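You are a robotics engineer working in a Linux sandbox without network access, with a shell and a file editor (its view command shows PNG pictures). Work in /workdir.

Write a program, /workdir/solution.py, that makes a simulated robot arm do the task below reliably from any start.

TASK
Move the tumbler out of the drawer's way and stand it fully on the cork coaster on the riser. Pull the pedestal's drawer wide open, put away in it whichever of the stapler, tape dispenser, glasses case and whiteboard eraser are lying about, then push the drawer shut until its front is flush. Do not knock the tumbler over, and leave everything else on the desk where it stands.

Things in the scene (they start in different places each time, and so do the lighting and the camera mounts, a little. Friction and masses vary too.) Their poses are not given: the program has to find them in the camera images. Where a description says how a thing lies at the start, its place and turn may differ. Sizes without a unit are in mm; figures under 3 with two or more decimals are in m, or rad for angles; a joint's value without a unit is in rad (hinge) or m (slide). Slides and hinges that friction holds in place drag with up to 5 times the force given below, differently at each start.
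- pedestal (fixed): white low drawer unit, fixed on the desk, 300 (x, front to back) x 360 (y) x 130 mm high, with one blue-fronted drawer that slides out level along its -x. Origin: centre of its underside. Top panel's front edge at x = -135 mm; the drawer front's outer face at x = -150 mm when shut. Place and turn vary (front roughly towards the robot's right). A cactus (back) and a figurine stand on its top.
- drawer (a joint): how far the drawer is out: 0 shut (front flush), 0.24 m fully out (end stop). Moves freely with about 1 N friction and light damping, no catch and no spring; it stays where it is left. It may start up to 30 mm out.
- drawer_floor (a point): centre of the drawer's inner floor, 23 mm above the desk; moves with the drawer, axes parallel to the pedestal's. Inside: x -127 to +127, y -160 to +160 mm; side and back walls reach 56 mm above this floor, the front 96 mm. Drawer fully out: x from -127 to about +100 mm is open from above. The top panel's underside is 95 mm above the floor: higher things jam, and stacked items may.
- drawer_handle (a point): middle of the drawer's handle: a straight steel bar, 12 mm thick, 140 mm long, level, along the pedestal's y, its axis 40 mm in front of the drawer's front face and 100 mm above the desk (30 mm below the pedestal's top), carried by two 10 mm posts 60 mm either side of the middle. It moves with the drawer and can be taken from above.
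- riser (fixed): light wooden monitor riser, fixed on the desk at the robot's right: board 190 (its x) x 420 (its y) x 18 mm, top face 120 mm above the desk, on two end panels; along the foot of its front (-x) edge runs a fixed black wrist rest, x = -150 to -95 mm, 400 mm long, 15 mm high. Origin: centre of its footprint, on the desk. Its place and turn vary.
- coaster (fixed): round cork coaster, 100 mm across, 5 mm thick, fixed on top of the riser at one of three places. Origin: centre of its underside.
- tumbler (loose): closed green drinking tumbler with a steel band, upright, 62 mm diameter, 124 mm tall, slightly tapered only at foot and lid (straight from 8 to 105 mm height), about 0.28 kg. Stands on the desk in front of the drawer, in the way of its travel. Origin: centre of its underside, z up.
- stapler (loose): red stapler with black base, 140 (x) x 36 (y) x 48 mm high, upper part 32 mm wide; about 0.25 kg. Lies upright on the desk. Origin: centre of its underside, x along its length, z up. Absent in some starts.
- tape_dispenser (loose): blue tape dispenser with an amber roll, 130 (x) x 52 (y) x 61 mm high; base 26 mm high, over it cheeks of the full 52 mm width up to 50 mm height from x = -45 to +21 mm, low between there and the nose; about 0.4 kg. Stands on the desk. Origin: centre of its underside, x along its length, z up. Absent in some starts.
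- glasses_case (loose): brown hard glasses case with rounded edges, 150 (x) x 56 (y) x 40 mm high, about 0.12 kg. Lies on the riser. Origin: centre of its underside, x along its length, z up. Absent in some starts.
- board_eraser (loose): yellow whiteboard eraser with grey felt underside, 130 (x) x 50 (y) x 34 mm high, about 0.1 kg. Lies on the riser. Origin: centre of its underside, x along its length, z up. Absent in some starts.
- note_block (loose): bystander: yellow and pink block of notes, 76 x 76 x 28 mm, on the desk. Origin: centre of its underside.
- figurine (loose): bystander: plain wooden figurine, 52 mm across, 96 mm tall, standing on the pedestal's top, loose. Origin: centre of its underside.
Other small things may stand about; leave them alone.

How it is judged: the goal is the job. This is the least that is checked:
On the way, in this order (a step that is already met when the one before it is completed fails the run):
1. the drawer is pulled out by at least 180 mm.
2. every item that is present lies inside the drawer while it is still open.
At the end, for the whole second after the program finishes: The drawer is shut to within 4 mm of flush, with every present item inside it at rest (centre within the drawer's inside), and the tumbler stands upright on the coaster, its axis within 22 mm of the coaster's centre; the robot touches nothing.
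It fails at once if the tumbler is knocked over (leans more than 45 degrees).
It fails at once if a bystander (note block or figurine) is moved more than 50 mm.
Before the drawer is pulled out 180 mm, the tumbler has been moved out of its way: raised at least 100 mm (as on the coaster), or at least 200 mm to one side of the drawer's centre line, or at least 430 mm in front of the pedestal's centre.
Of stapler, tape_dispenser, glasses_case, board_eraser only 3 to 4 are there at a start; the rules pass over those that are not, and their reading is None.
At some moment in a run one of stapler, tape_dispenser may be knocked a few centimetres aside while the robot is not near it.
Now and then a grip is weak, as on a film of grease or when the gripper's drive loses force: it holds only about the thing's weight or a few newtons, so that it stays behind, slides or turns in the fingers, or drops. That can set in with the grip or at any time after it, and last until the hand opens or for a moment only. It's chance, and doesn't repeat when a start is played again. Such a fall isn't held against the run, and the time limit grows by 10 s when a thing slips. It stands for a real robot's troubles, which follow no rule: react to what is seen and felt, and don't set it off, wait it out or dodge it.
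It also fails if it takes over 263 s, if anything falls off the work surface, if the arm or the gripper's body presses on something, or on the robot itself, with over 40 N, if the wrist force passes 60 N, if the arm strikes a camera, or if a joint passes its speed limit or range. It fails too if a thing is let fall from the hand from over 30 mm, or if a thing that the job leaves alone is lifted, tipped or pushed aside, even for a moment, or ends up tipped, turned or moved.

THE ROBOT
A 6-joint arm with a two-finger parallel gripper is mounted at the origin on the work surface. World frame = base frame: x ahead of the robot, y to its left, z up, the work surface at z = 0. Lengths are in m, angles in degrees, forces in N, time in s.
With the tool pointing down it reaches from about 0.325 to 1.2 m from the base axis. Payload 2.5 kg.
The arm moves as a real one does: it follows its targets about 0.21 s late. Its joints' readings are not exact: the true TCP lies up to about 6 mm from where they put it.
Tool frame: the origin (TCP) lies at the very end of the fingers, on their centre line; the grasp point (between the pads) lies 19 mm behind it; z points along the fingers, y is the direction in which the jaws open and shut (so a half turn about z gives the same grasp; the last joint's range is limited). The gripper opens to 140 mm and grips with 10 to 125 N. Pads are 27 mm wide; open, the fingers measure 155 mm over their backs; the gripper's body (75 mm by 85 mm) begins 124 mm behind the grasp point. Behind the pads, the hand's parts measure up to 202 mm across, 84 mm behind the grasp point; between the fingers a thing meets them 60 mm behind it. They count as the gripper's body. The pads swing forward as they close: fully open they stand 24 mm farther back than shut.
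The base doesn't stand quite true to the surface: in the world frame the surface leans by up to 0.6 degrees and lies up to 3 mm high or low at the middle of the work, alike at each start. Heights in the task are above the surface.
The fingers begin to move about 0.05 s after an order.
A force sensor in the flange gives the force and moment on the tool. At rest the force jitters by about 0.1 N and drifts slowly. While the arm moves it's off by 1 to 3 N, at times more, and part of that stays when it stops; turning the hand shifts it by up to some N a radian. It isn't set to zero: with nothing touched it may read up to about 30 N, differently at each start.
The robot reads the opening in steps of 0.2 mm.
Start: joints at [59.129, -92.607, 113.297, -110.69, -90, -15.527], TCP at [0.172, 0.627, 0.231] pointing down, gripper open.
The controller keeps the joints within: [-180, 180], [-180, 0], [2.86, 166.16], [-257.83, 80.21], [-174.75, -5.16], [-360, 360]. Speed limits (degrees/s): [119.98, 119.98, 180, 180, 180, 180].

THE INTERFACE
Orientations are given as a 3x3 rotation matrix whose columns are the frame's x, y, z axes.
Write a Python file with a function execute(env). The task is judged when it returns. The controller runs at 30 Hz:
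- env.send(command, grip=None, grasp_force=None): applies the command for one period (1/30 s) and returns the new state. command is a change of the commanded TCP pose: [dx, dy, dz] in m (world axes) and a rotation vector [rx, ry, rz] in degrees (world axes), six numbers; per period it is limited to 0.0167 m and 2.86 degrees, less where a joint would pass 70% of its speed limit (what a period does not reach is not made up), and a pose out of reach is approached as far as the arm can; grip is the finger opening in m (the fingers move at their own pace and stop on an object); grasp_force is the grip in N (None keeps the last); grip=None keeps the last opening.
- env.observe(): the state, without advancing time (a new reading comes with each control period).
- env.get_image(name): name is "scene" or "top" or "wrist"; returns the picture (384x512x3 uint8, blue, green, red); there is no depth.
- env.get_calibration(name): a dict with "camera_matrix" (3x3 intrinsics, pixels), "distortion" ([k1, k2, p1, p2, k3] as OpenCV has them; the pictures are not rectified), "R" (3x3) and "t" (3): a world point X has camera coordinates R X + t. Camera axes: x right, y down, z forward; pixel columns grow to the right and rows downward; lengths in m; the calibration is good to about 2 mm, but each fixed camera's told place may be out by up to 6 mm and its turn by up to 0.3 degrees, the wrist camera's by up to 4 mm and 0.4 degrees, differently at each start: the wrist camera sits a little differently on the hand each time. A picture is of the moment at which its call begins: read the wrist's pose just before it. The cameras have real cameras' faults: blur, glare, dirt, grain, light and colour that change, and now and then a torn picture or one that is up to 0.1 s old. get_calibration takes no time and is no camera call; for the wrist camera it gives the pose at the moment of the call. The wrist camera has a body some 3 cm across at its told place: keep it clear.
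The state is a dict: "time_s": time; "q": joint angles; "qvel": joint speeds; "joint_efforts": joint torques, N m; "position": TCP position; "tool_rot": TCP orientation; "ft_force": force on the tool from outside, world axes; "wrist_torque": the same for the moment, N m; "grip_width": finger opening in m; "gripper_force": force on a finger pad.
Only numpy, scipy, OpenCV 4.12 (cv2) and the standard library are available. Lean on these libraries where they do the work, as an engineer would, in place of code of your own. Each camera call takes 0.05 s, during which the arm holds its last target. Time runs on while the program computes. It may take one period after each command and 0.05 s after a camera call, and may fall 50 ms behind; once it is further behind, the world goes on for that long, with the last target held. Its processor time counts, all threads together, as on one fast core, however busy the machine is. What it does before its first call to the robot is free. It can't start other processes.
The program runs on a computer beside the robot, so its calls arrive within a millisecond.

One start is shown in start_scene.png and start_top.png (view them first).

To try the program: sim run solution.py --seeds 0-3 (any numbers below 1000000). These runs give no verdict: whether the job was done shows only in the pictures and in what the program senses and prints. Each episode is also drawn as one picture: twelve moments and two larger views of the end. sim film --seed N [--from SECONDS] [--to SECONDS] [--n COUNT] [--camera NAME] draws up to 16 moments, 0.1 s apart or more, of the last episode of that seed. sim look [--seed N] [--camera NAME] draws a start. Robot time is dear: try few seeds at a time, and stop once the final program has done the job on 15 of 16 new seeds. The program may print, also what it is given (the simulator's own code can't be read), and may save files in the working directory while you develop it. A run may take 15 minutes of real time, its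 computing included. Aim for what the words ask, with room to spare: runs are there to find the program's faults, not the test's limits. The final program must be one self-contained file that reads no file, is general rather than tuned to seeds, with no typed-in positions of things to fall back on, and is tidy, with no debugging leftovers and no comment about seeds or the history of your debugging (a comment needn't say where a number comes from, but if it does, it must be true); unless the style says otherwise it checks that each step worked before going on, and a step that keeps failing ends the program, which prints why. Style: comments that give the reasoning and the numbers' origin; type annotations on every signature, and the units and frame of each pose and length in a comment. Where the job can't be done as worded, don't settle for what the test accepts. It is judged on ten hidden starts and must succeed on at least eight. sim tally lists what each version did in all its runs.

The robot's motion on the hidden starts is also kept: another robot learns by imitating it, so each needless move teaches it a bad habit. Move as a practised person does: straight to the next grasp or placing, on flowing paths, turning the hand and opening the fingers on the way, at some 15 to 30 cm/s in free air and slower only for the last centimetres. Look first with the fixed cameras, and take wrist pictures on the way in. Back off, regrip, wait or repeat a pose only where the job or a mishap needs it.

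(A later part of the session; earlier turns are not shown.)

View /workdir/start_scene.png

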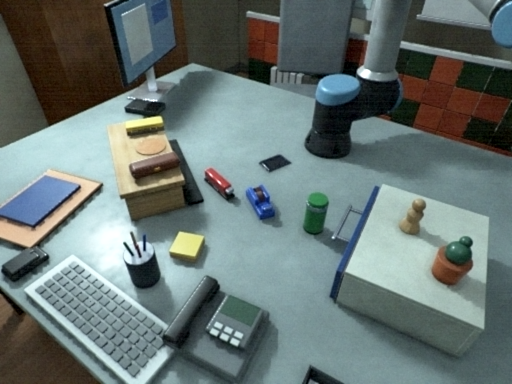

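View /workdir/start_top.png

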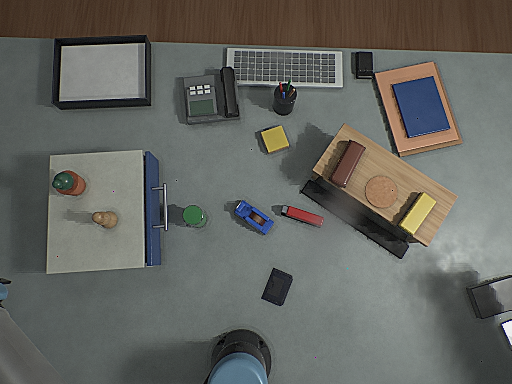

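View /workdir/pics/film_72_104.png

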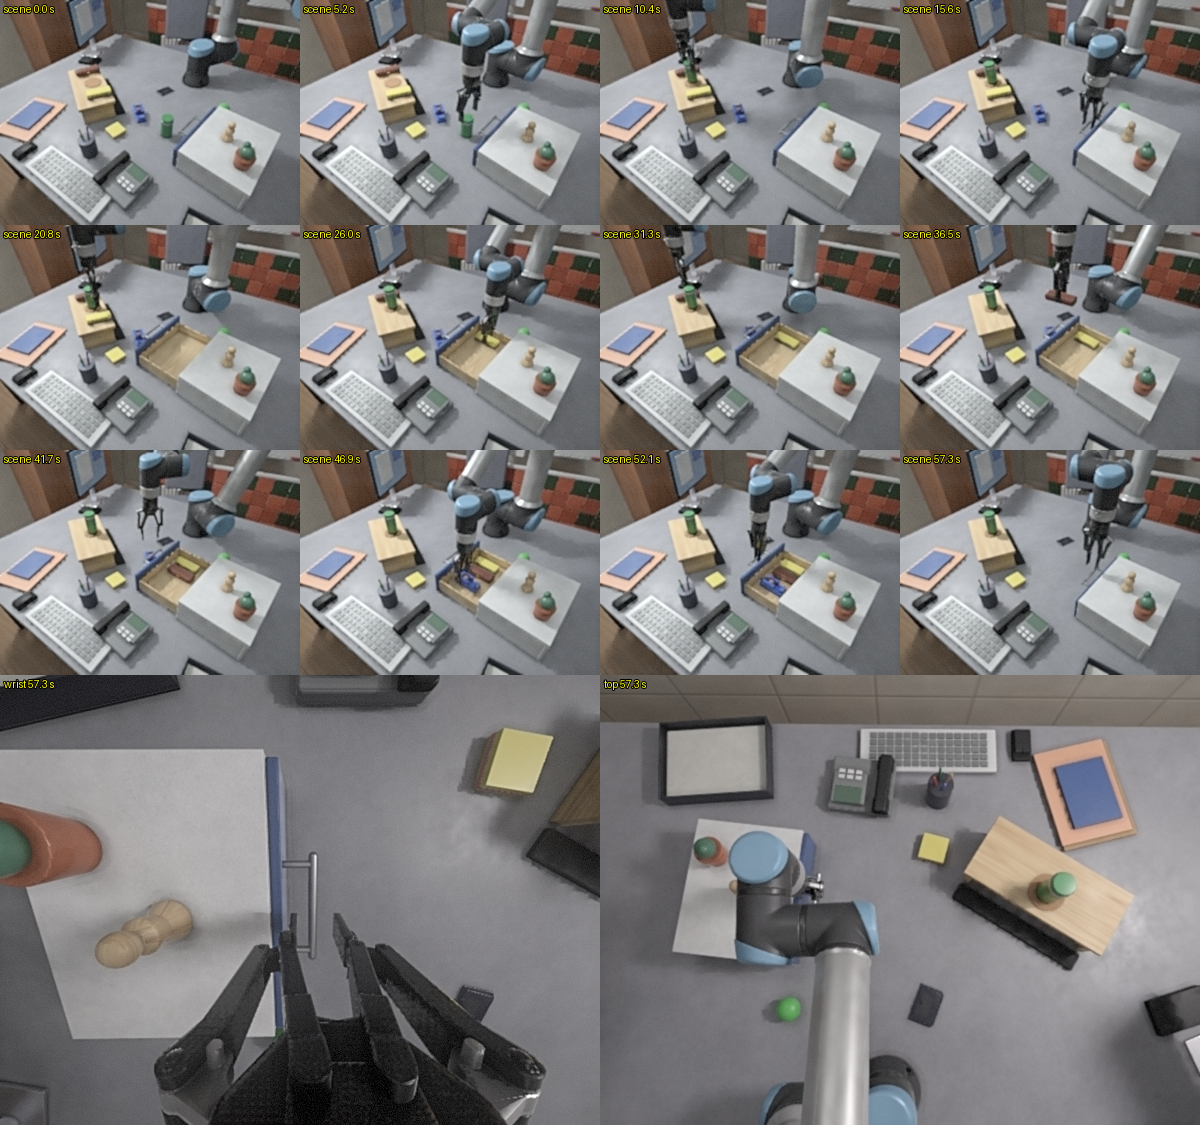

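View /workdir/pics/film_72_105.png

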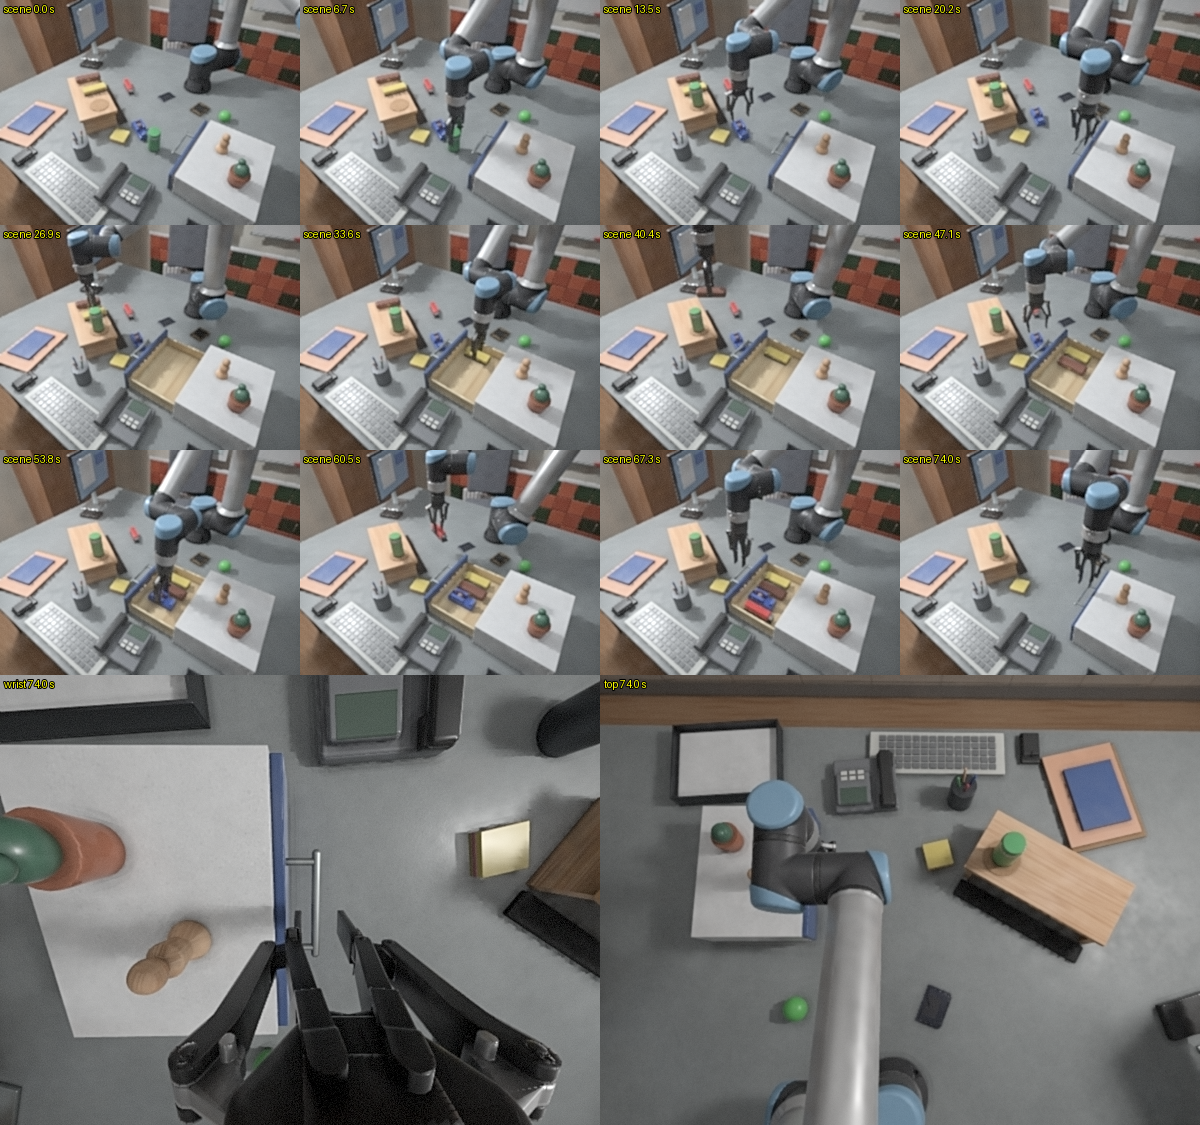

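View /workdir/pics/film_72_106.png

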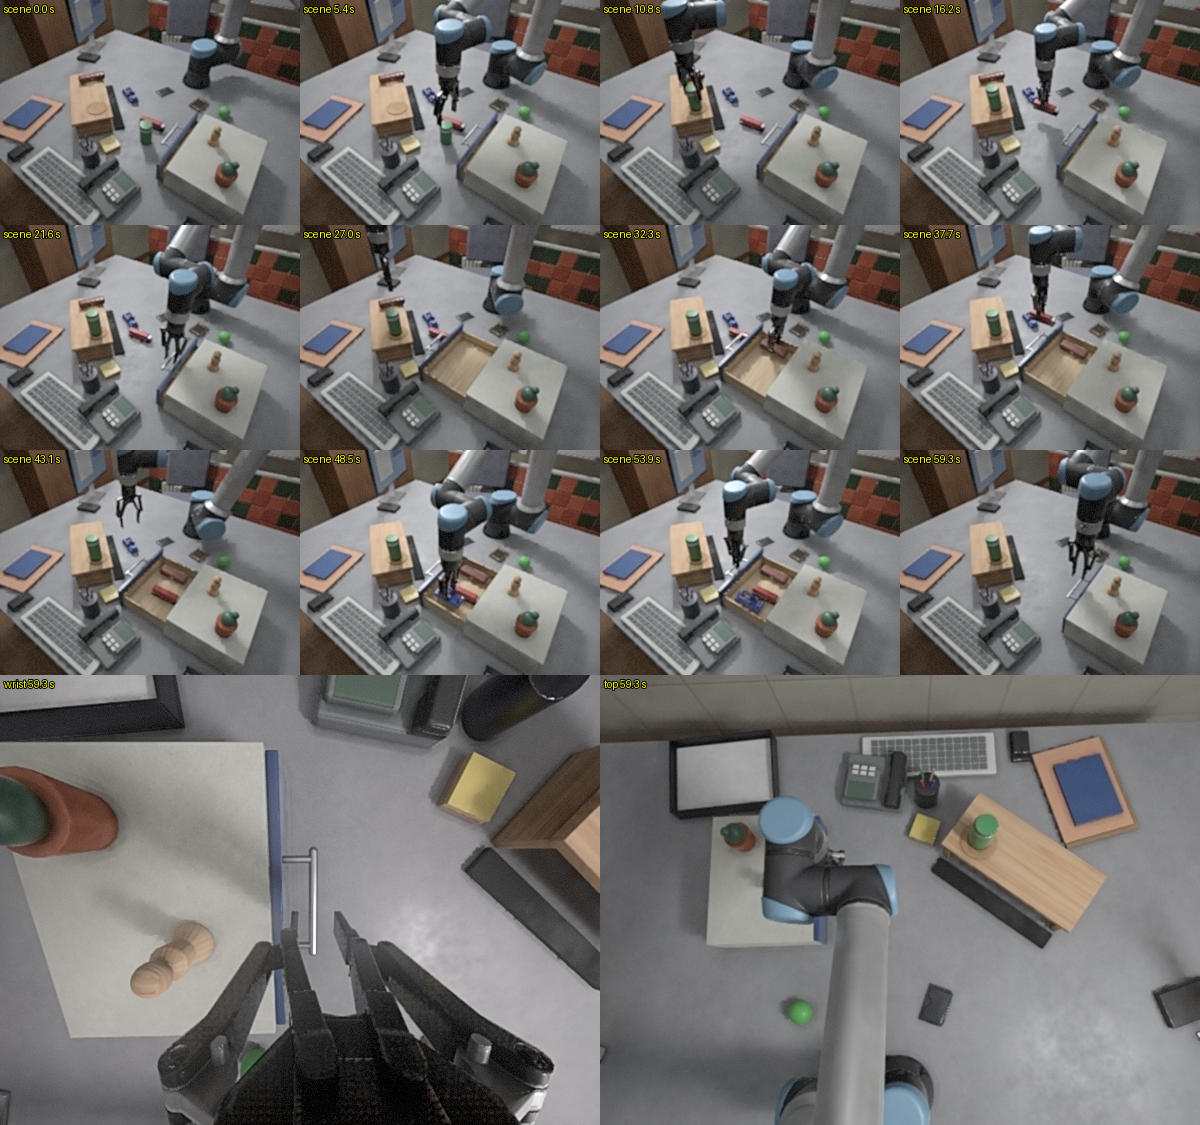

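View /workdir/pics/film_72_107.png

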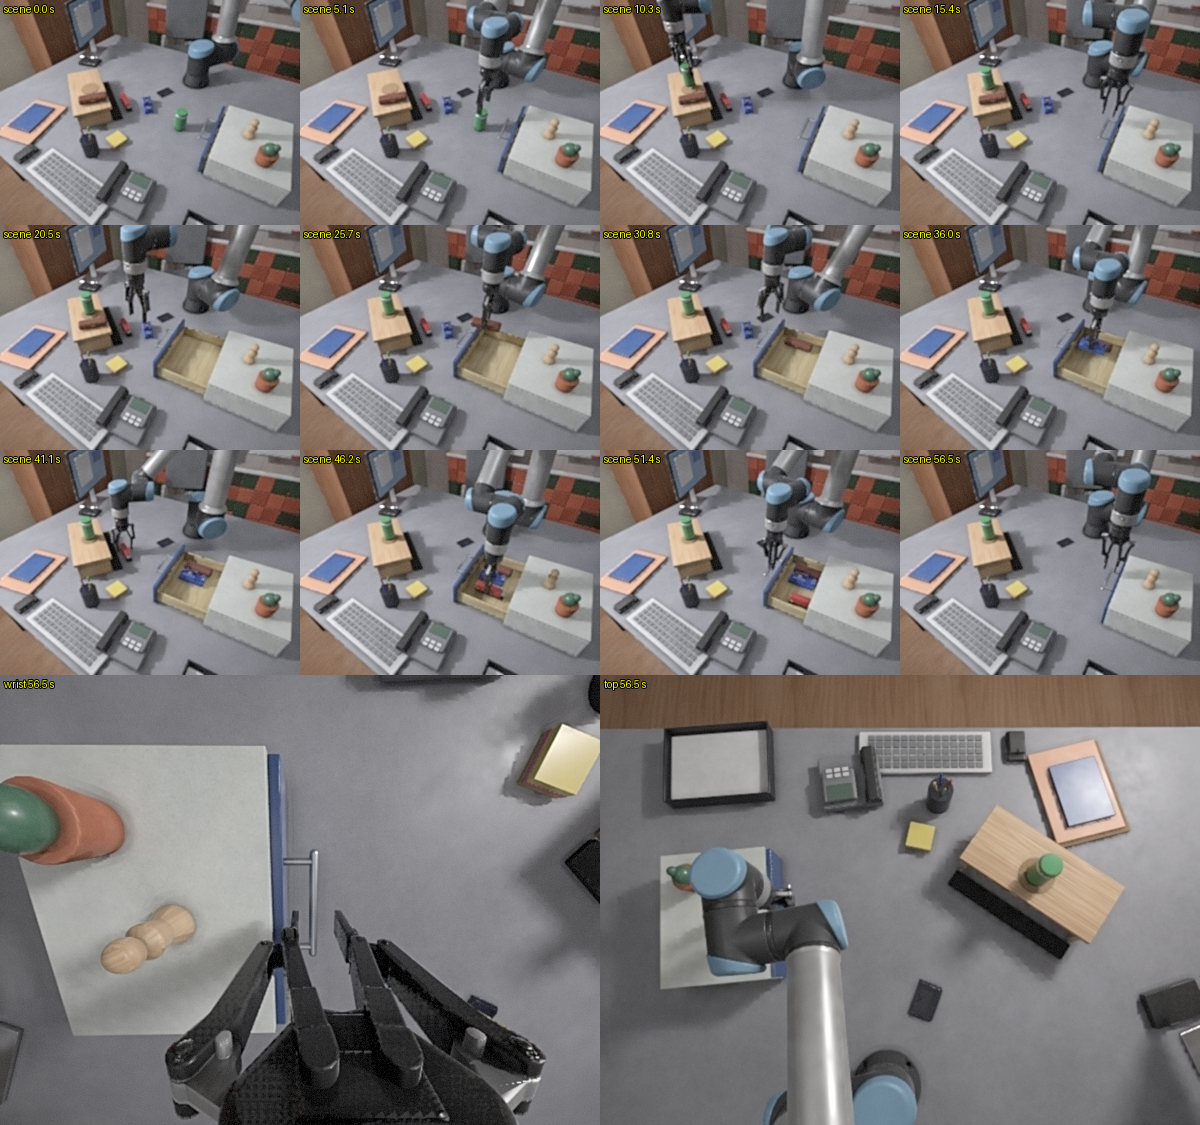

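```bash
cd /workdir && sim film --seed 106 --from 0 --to 59 --n 4 --camera top; sim run solution.py --seeds 108-111
```

```text
picture: /workdir/pics/part_5_106.png
seed 108: ran (56.15 s, 1.23 s of it while the program computed)
  peaks (forces smoothed over 0.04 s; joint_speed as a share of its limit): {'wrist_N': 25.17, 'joint_speed': 0.41}
  printed:
    To put away: glasses case, stapler, tape dispenser
    Done.
seed 109: ran (54.87 s, 1.22 s of it while the program computed)
  peaks (forces smoothed over 0.04 s; joint_speed as a share of its limit): {'wrist_N': 21.99, 'joint_speed': 0.42}
  printed:
    To put away: eraser, stapler, tape dispenser
    Done.
seed 110: ran (69.87 s, 1.68 s of it while the program computed)
  peaks (forces smoothed over 0.04 s; joint_speed as a share of its limit): {'wrist_N': 22.66, 'joint_speed': 0.51}
  printed:
    To put away: glasses case, eraser, stapler, tape dispenser
    Done.
seed 111: ran (55.58 s, 0.92 s of it while the program computed)
  peaks (forces smoothed over 0.04 s; joint_speed as a share of its limit): {'wrist_N': 19.84, 'joint_speed': 0.41}
  printed:
    To put away: glasses case, eraser, stapler
    While trying to put away the stapler: the grip went weak.
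    Done.
seed 108 drawn, picture: /workdir/pics/film_76_108.png
seed 109 drawn, picture: /workdir/pics/film_76_109.png
seed 110 drawn, picture: /workdir/pics/film_76_110.png
seed 111 drawn, picture: /workdir/pics/film_76_111.png
4 run
```

View /workdir/pics/part_5_106.png

View /workdir/pics/film_76_108.png

View /workdir/pics/film_76_109.png

View /workdir/pics/film_76_110.png

View /workdir/pics/film_76_111.png

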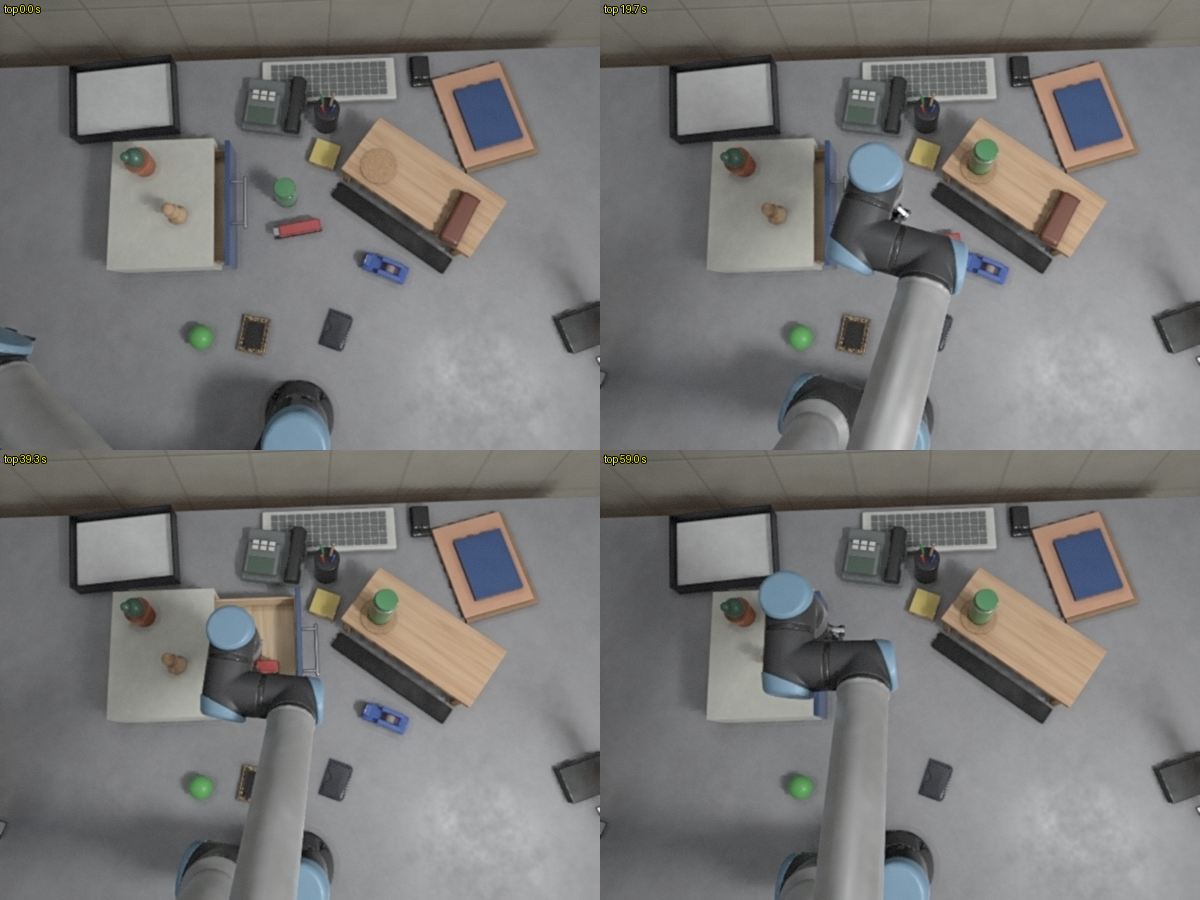

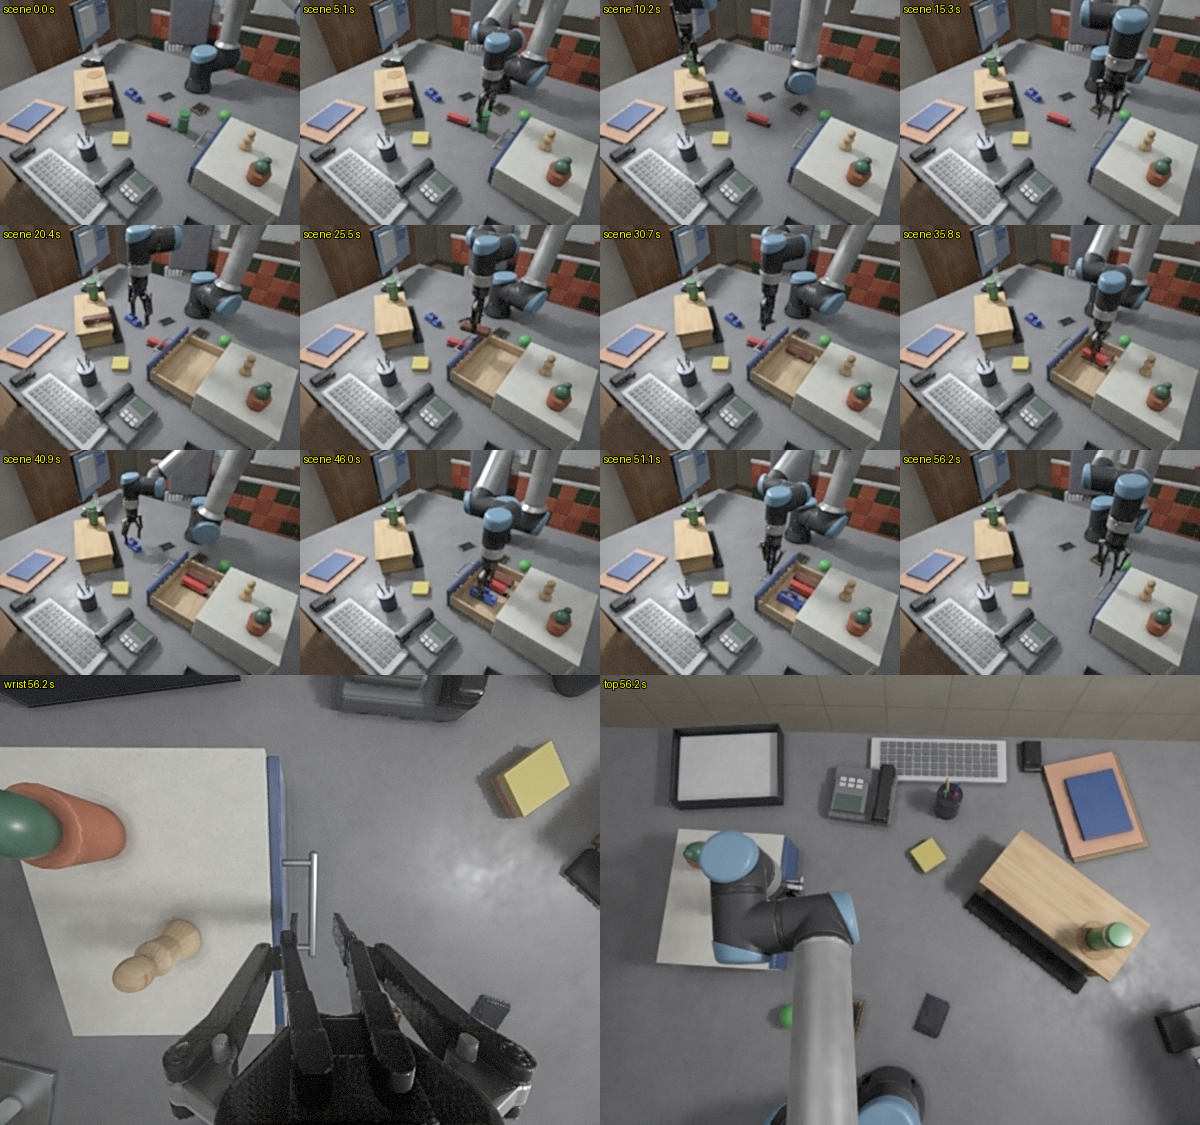

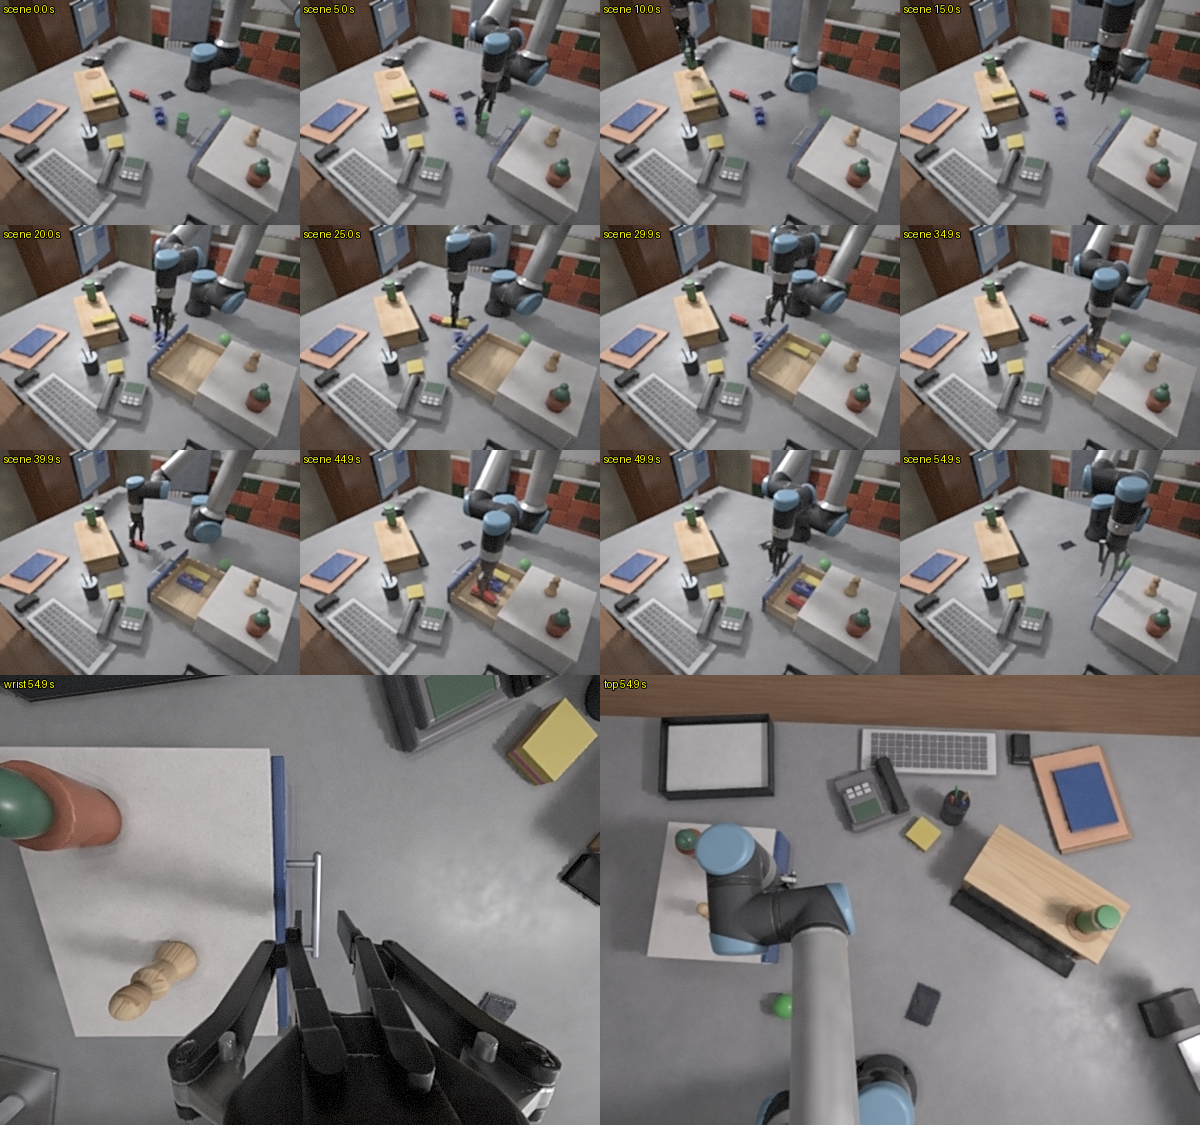

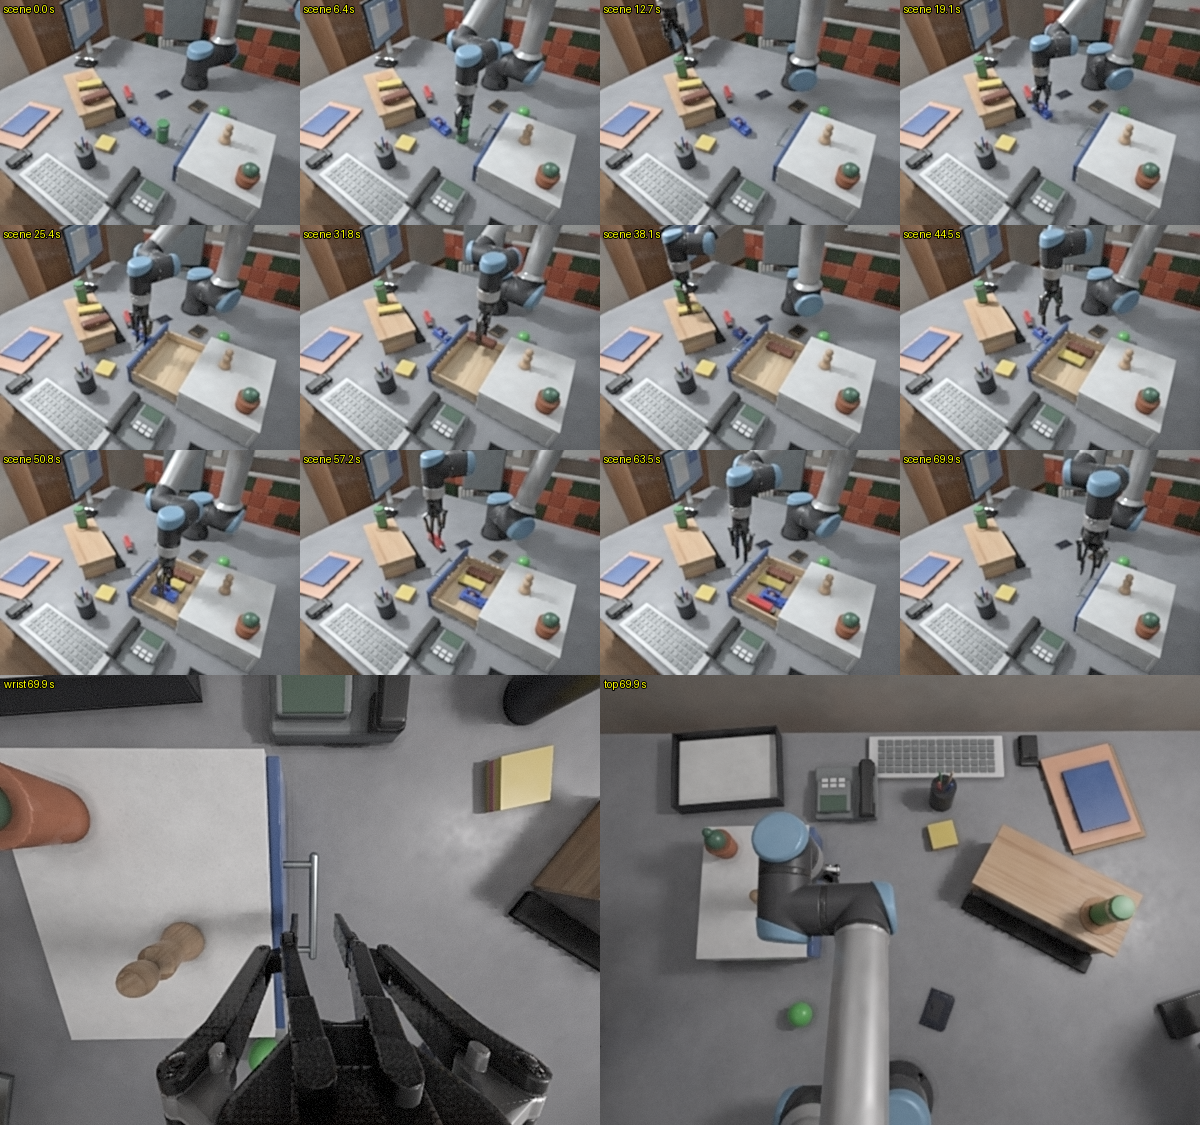

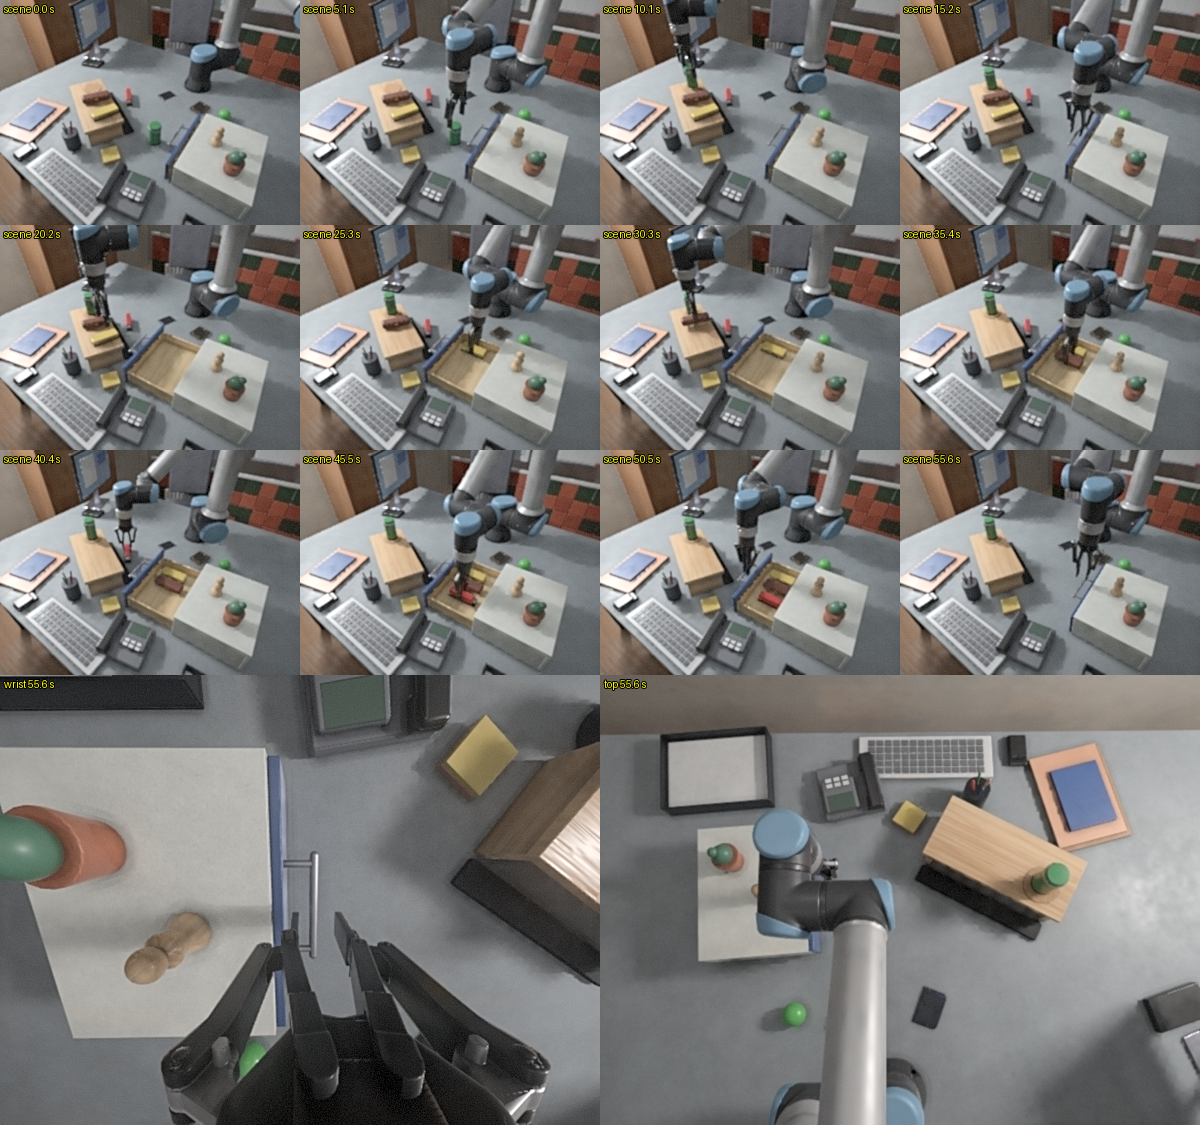

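```bash
cd /workdir && sim run solution.py --seeds 112-115
```

```text
seed 112: ran (53.46 s, 1.24 s of it while the program computed)
  peaks (forces smoothed over 0.04 s; joint_speed as a share of its limit): {'wrist_N': 23.6, 'joint_speed': 0.41}
  printed:
    To put away: eraser, stapler, tape dispenser
    Done.
seed 113: ran (67.33 s, 1.72 s of it while the program computed)
  peaks (forces smoothed over 0.04 s; joint_speed as a share of its limit): {'wrist_N': 20.94, 'joint_speed': 0.43}
  printed:
    To put away: glasses case, eraser, stapler, tape dispenser
    Done.
seed 114: ran (57.7 s, 1.42 s of it while the program computed)
  peaks (forces smoothed over 0.04 s; joint_speed as a share of its limit): {'wrist_N': 20.2, 'joint_speed': 0.41}
  printed:
    To put away: glasses case, stapler, tape dispenser
    Done.
seed 115: ran (74.33 s, 1.68 s of it while the program computed)
  peaks (forces smoothed over 0.04 s; joint_speed as a share of its limit): {'wrist_N': 21.82, 'joint_speed': 0.4}
  printed:
    To put away: glasses case, eraser, stapler, tape dispenser
    Done.
seed 112 drawn, picture: /workdir/pics/film_80_112.png
seed 113 drawn, picture: /workdir/pics/film_80_113.png
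seed 114 drawn, picture: /workdir/pics/film_80_114.png
seed 115 drawn, picture: /workdir/pics/film_80_115.png
4 run
```

View /workdir/pics/film_80_112.png

View /workdir/pics/film_80_113.png

View /workdir/pics/film_80_114.png

View /workdir/pics/film_80_115.png

```bash
cd /workdir && sim tally | tail -60; grep -n -i 'seed\|debug\|open(\|imwrite\|pickle' solution.py; awk 'length>120' solution.py; python3 - <<'E'
import ast,re
src=open('solution.py').read(); t=ast.parse(src)
for n in ast.walk(t):
    if isinstance(n,ast.FunctionDef):
        if n.returns is None or any(a.annotation is None and a.arg!='self' for a in n.args.args): print('unannotated',n.name)
        if len(re.findall(r'\b'+n.name+r'\b',src))<2: print('unused',n.name)
for n in t.body:
    if isinstance(n,ast.Assign):
        for m in ast.walk(n):
            if isinstance(m,ast.Name) and isinstance(m.ctx,ast.Store) and len(re.findall(r'\b'+m.id+r'\b',src))<2: print('unused',m.id)
E
```

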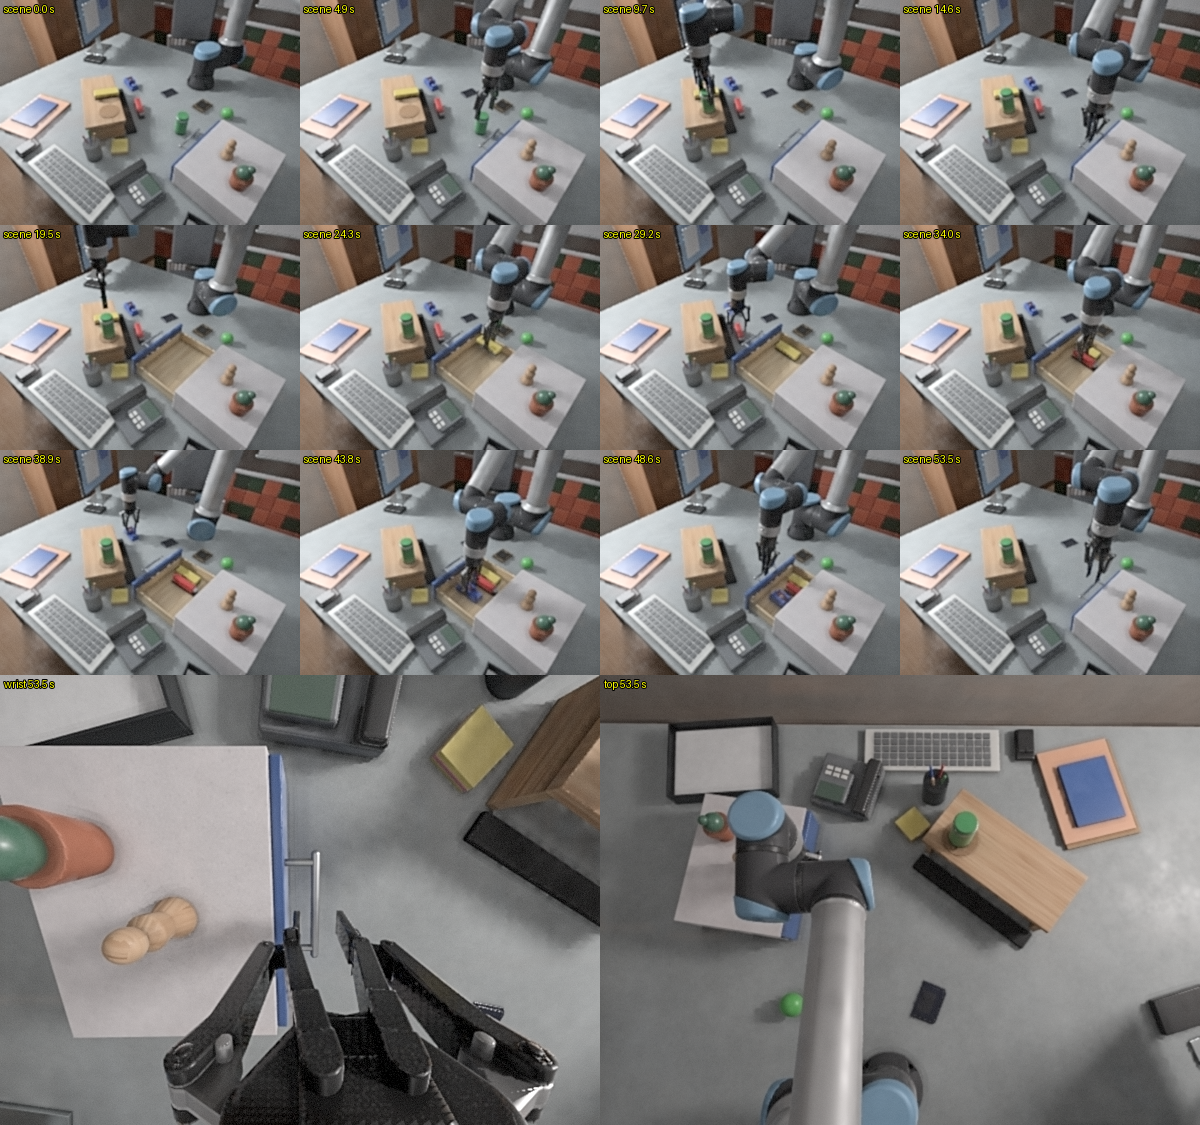

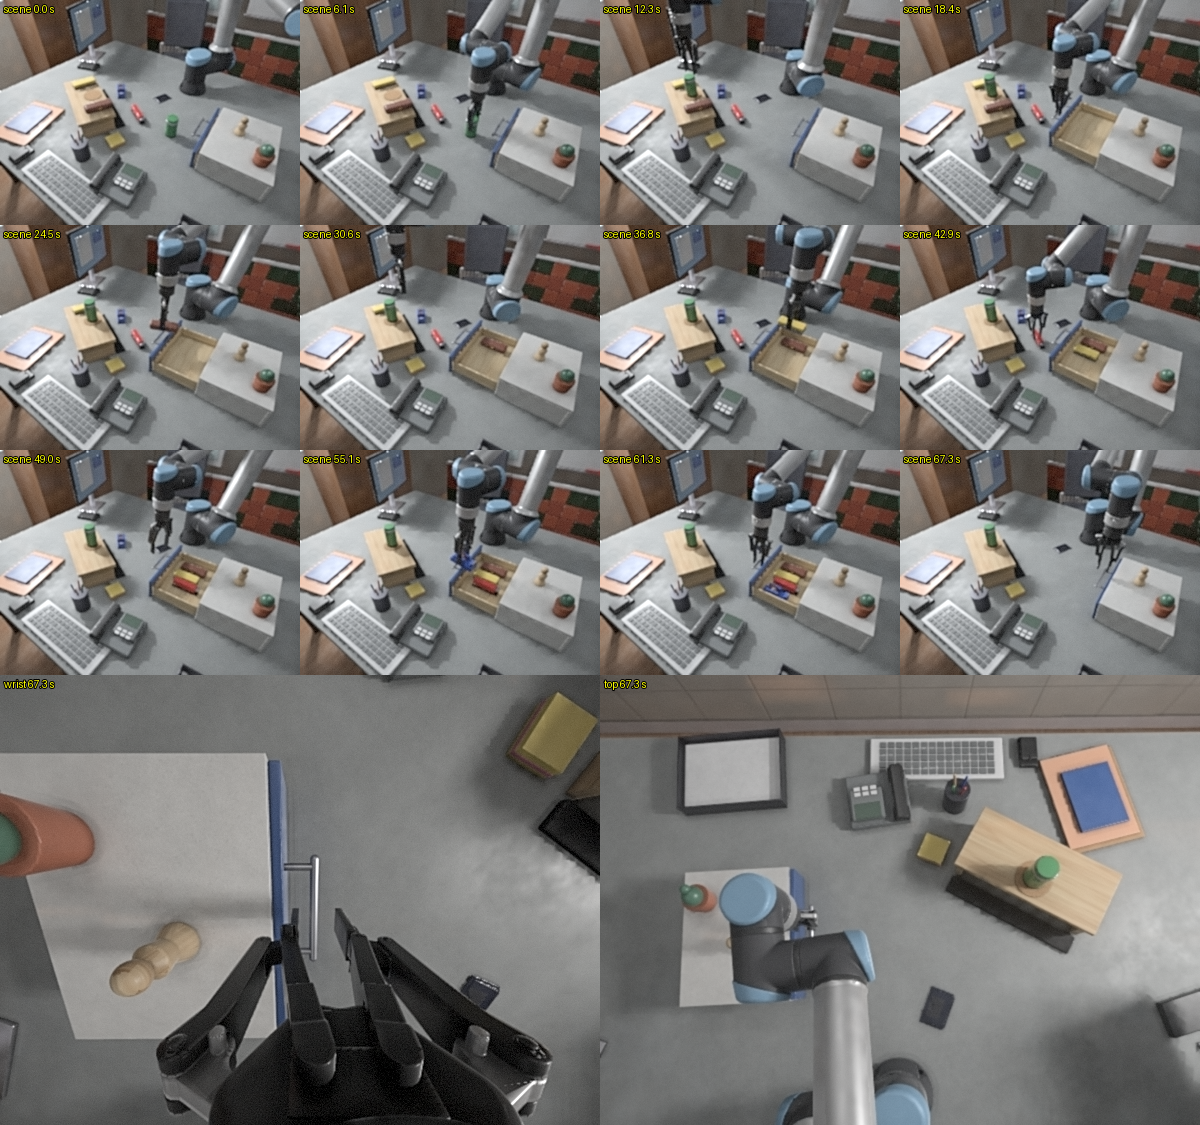

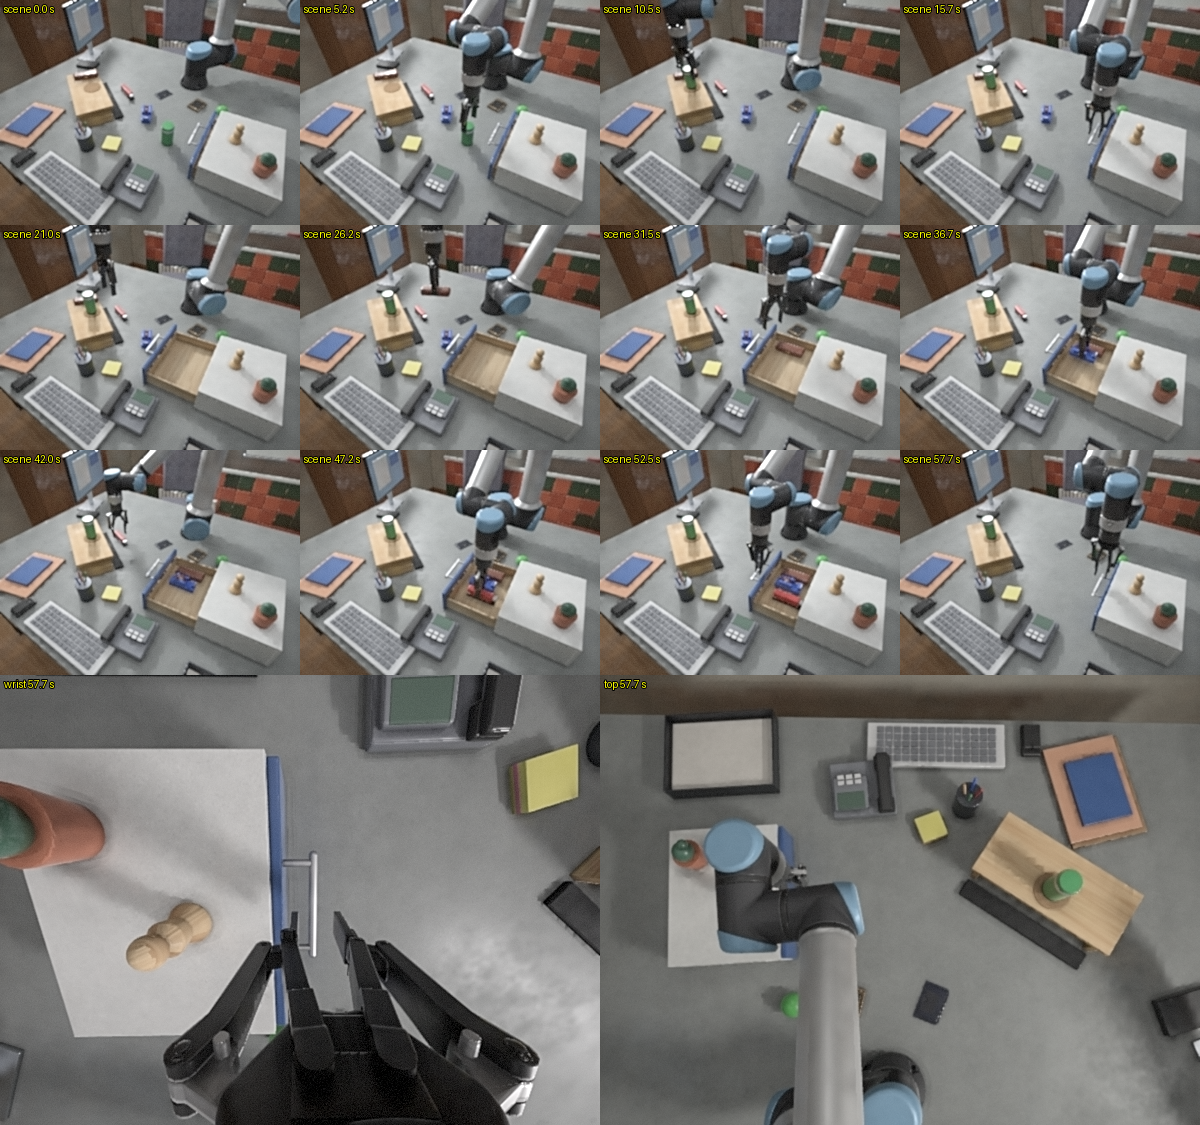

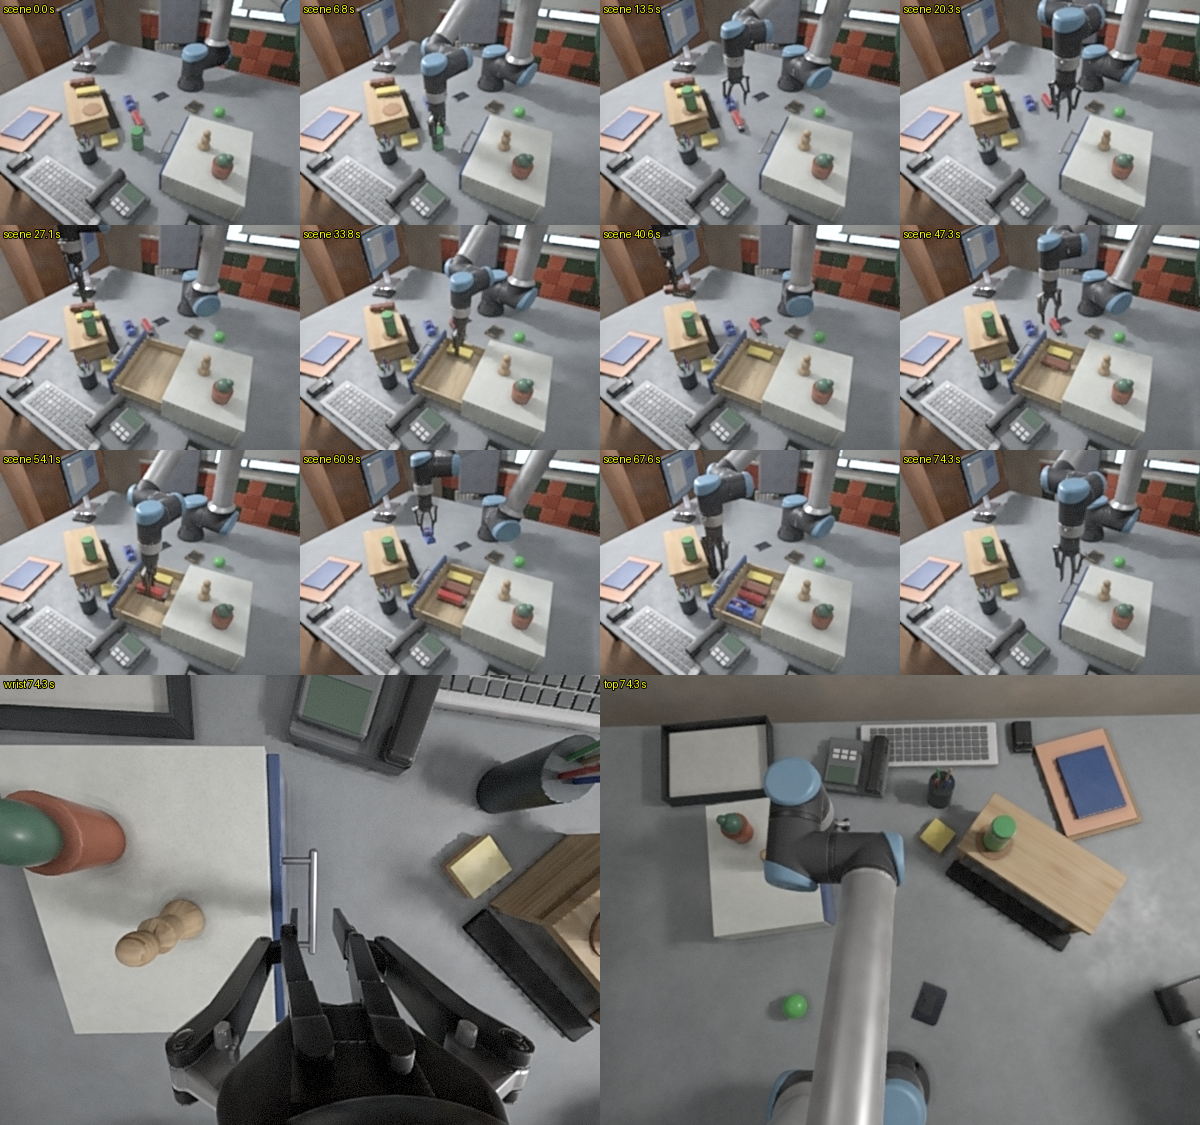

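```text
versions 1-6: 31 runs
version 7, dev/logged.py: 3 runs, on seeds 1,9,45; peak wrist force 61 N, highest fall 0 mm, largest shift of a thing to be left alone 0 mm
version 8, dev/logged.py: 3 runs, on seeds 11,16,45; peak wrist force 61 N, highest fall 0 mm, largest shift of a thing to be left alone 0 mm
version 9, dev/logged.py: 3 runs, on seeds 25,37,45; peak wrist force 31 N, highest fall 0 mm, largest shift of a thing to be left alone 0 mm
version 10, dev/logged.py: 5 runs, on seeds 3-7; peak wrist force 40 N, highest fall 0 mm, largest shift of a thing to be left alone 0 mm
version 11, dev/logged.py: 6 runs, on seeds 3,7-8,10,12-13; peak wrist force 67 N, highest fall 0 mm, largest shift of a thing to be left alone 0 mm
version 12, dev/logged.py: 6 runs, on seeds 12-15,22,31; peak wrist force 28 N, highest fall 0 mm, largest shift of a thing to be left alone 0 mm
version 13, dev/logged.py: 2 runs, on seeds 14,19; peak wrist force 18 N, highest fall 126 mm, largest shift of a thing to be left alone 0 mm
version 14, dev/logged.py: 1 runs, on seeds 20; peak wrist force 65 N, highest fall 0 mm, largest shift of a thing to be left alone 0 mm
version 15, dev/logged.py: 2 runs, on seeds 19,23; peak wrist force 22 N, highest fall 114 mm, largest shift of a thing to be left alone 0 mm
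version 16, dev/logged.py: 1 runs, on seeds 2; peak wrist force 24 N, highest fall 0 mm, largest shift of a thing to be left alone 0 mm
version 17, dev/logged.py: 1 runs, on seeds 20; peak wrist force 27 N, highest fall 0 mm, largest shift of a thing to be left alone 0 mm
version 18, solution.py as it stands: 16 runs, on seeds 100-115; peak wrist force 26 N, highest fall 0 mm, largest shift of a thing to be left alone 15 mm
unused execute
```

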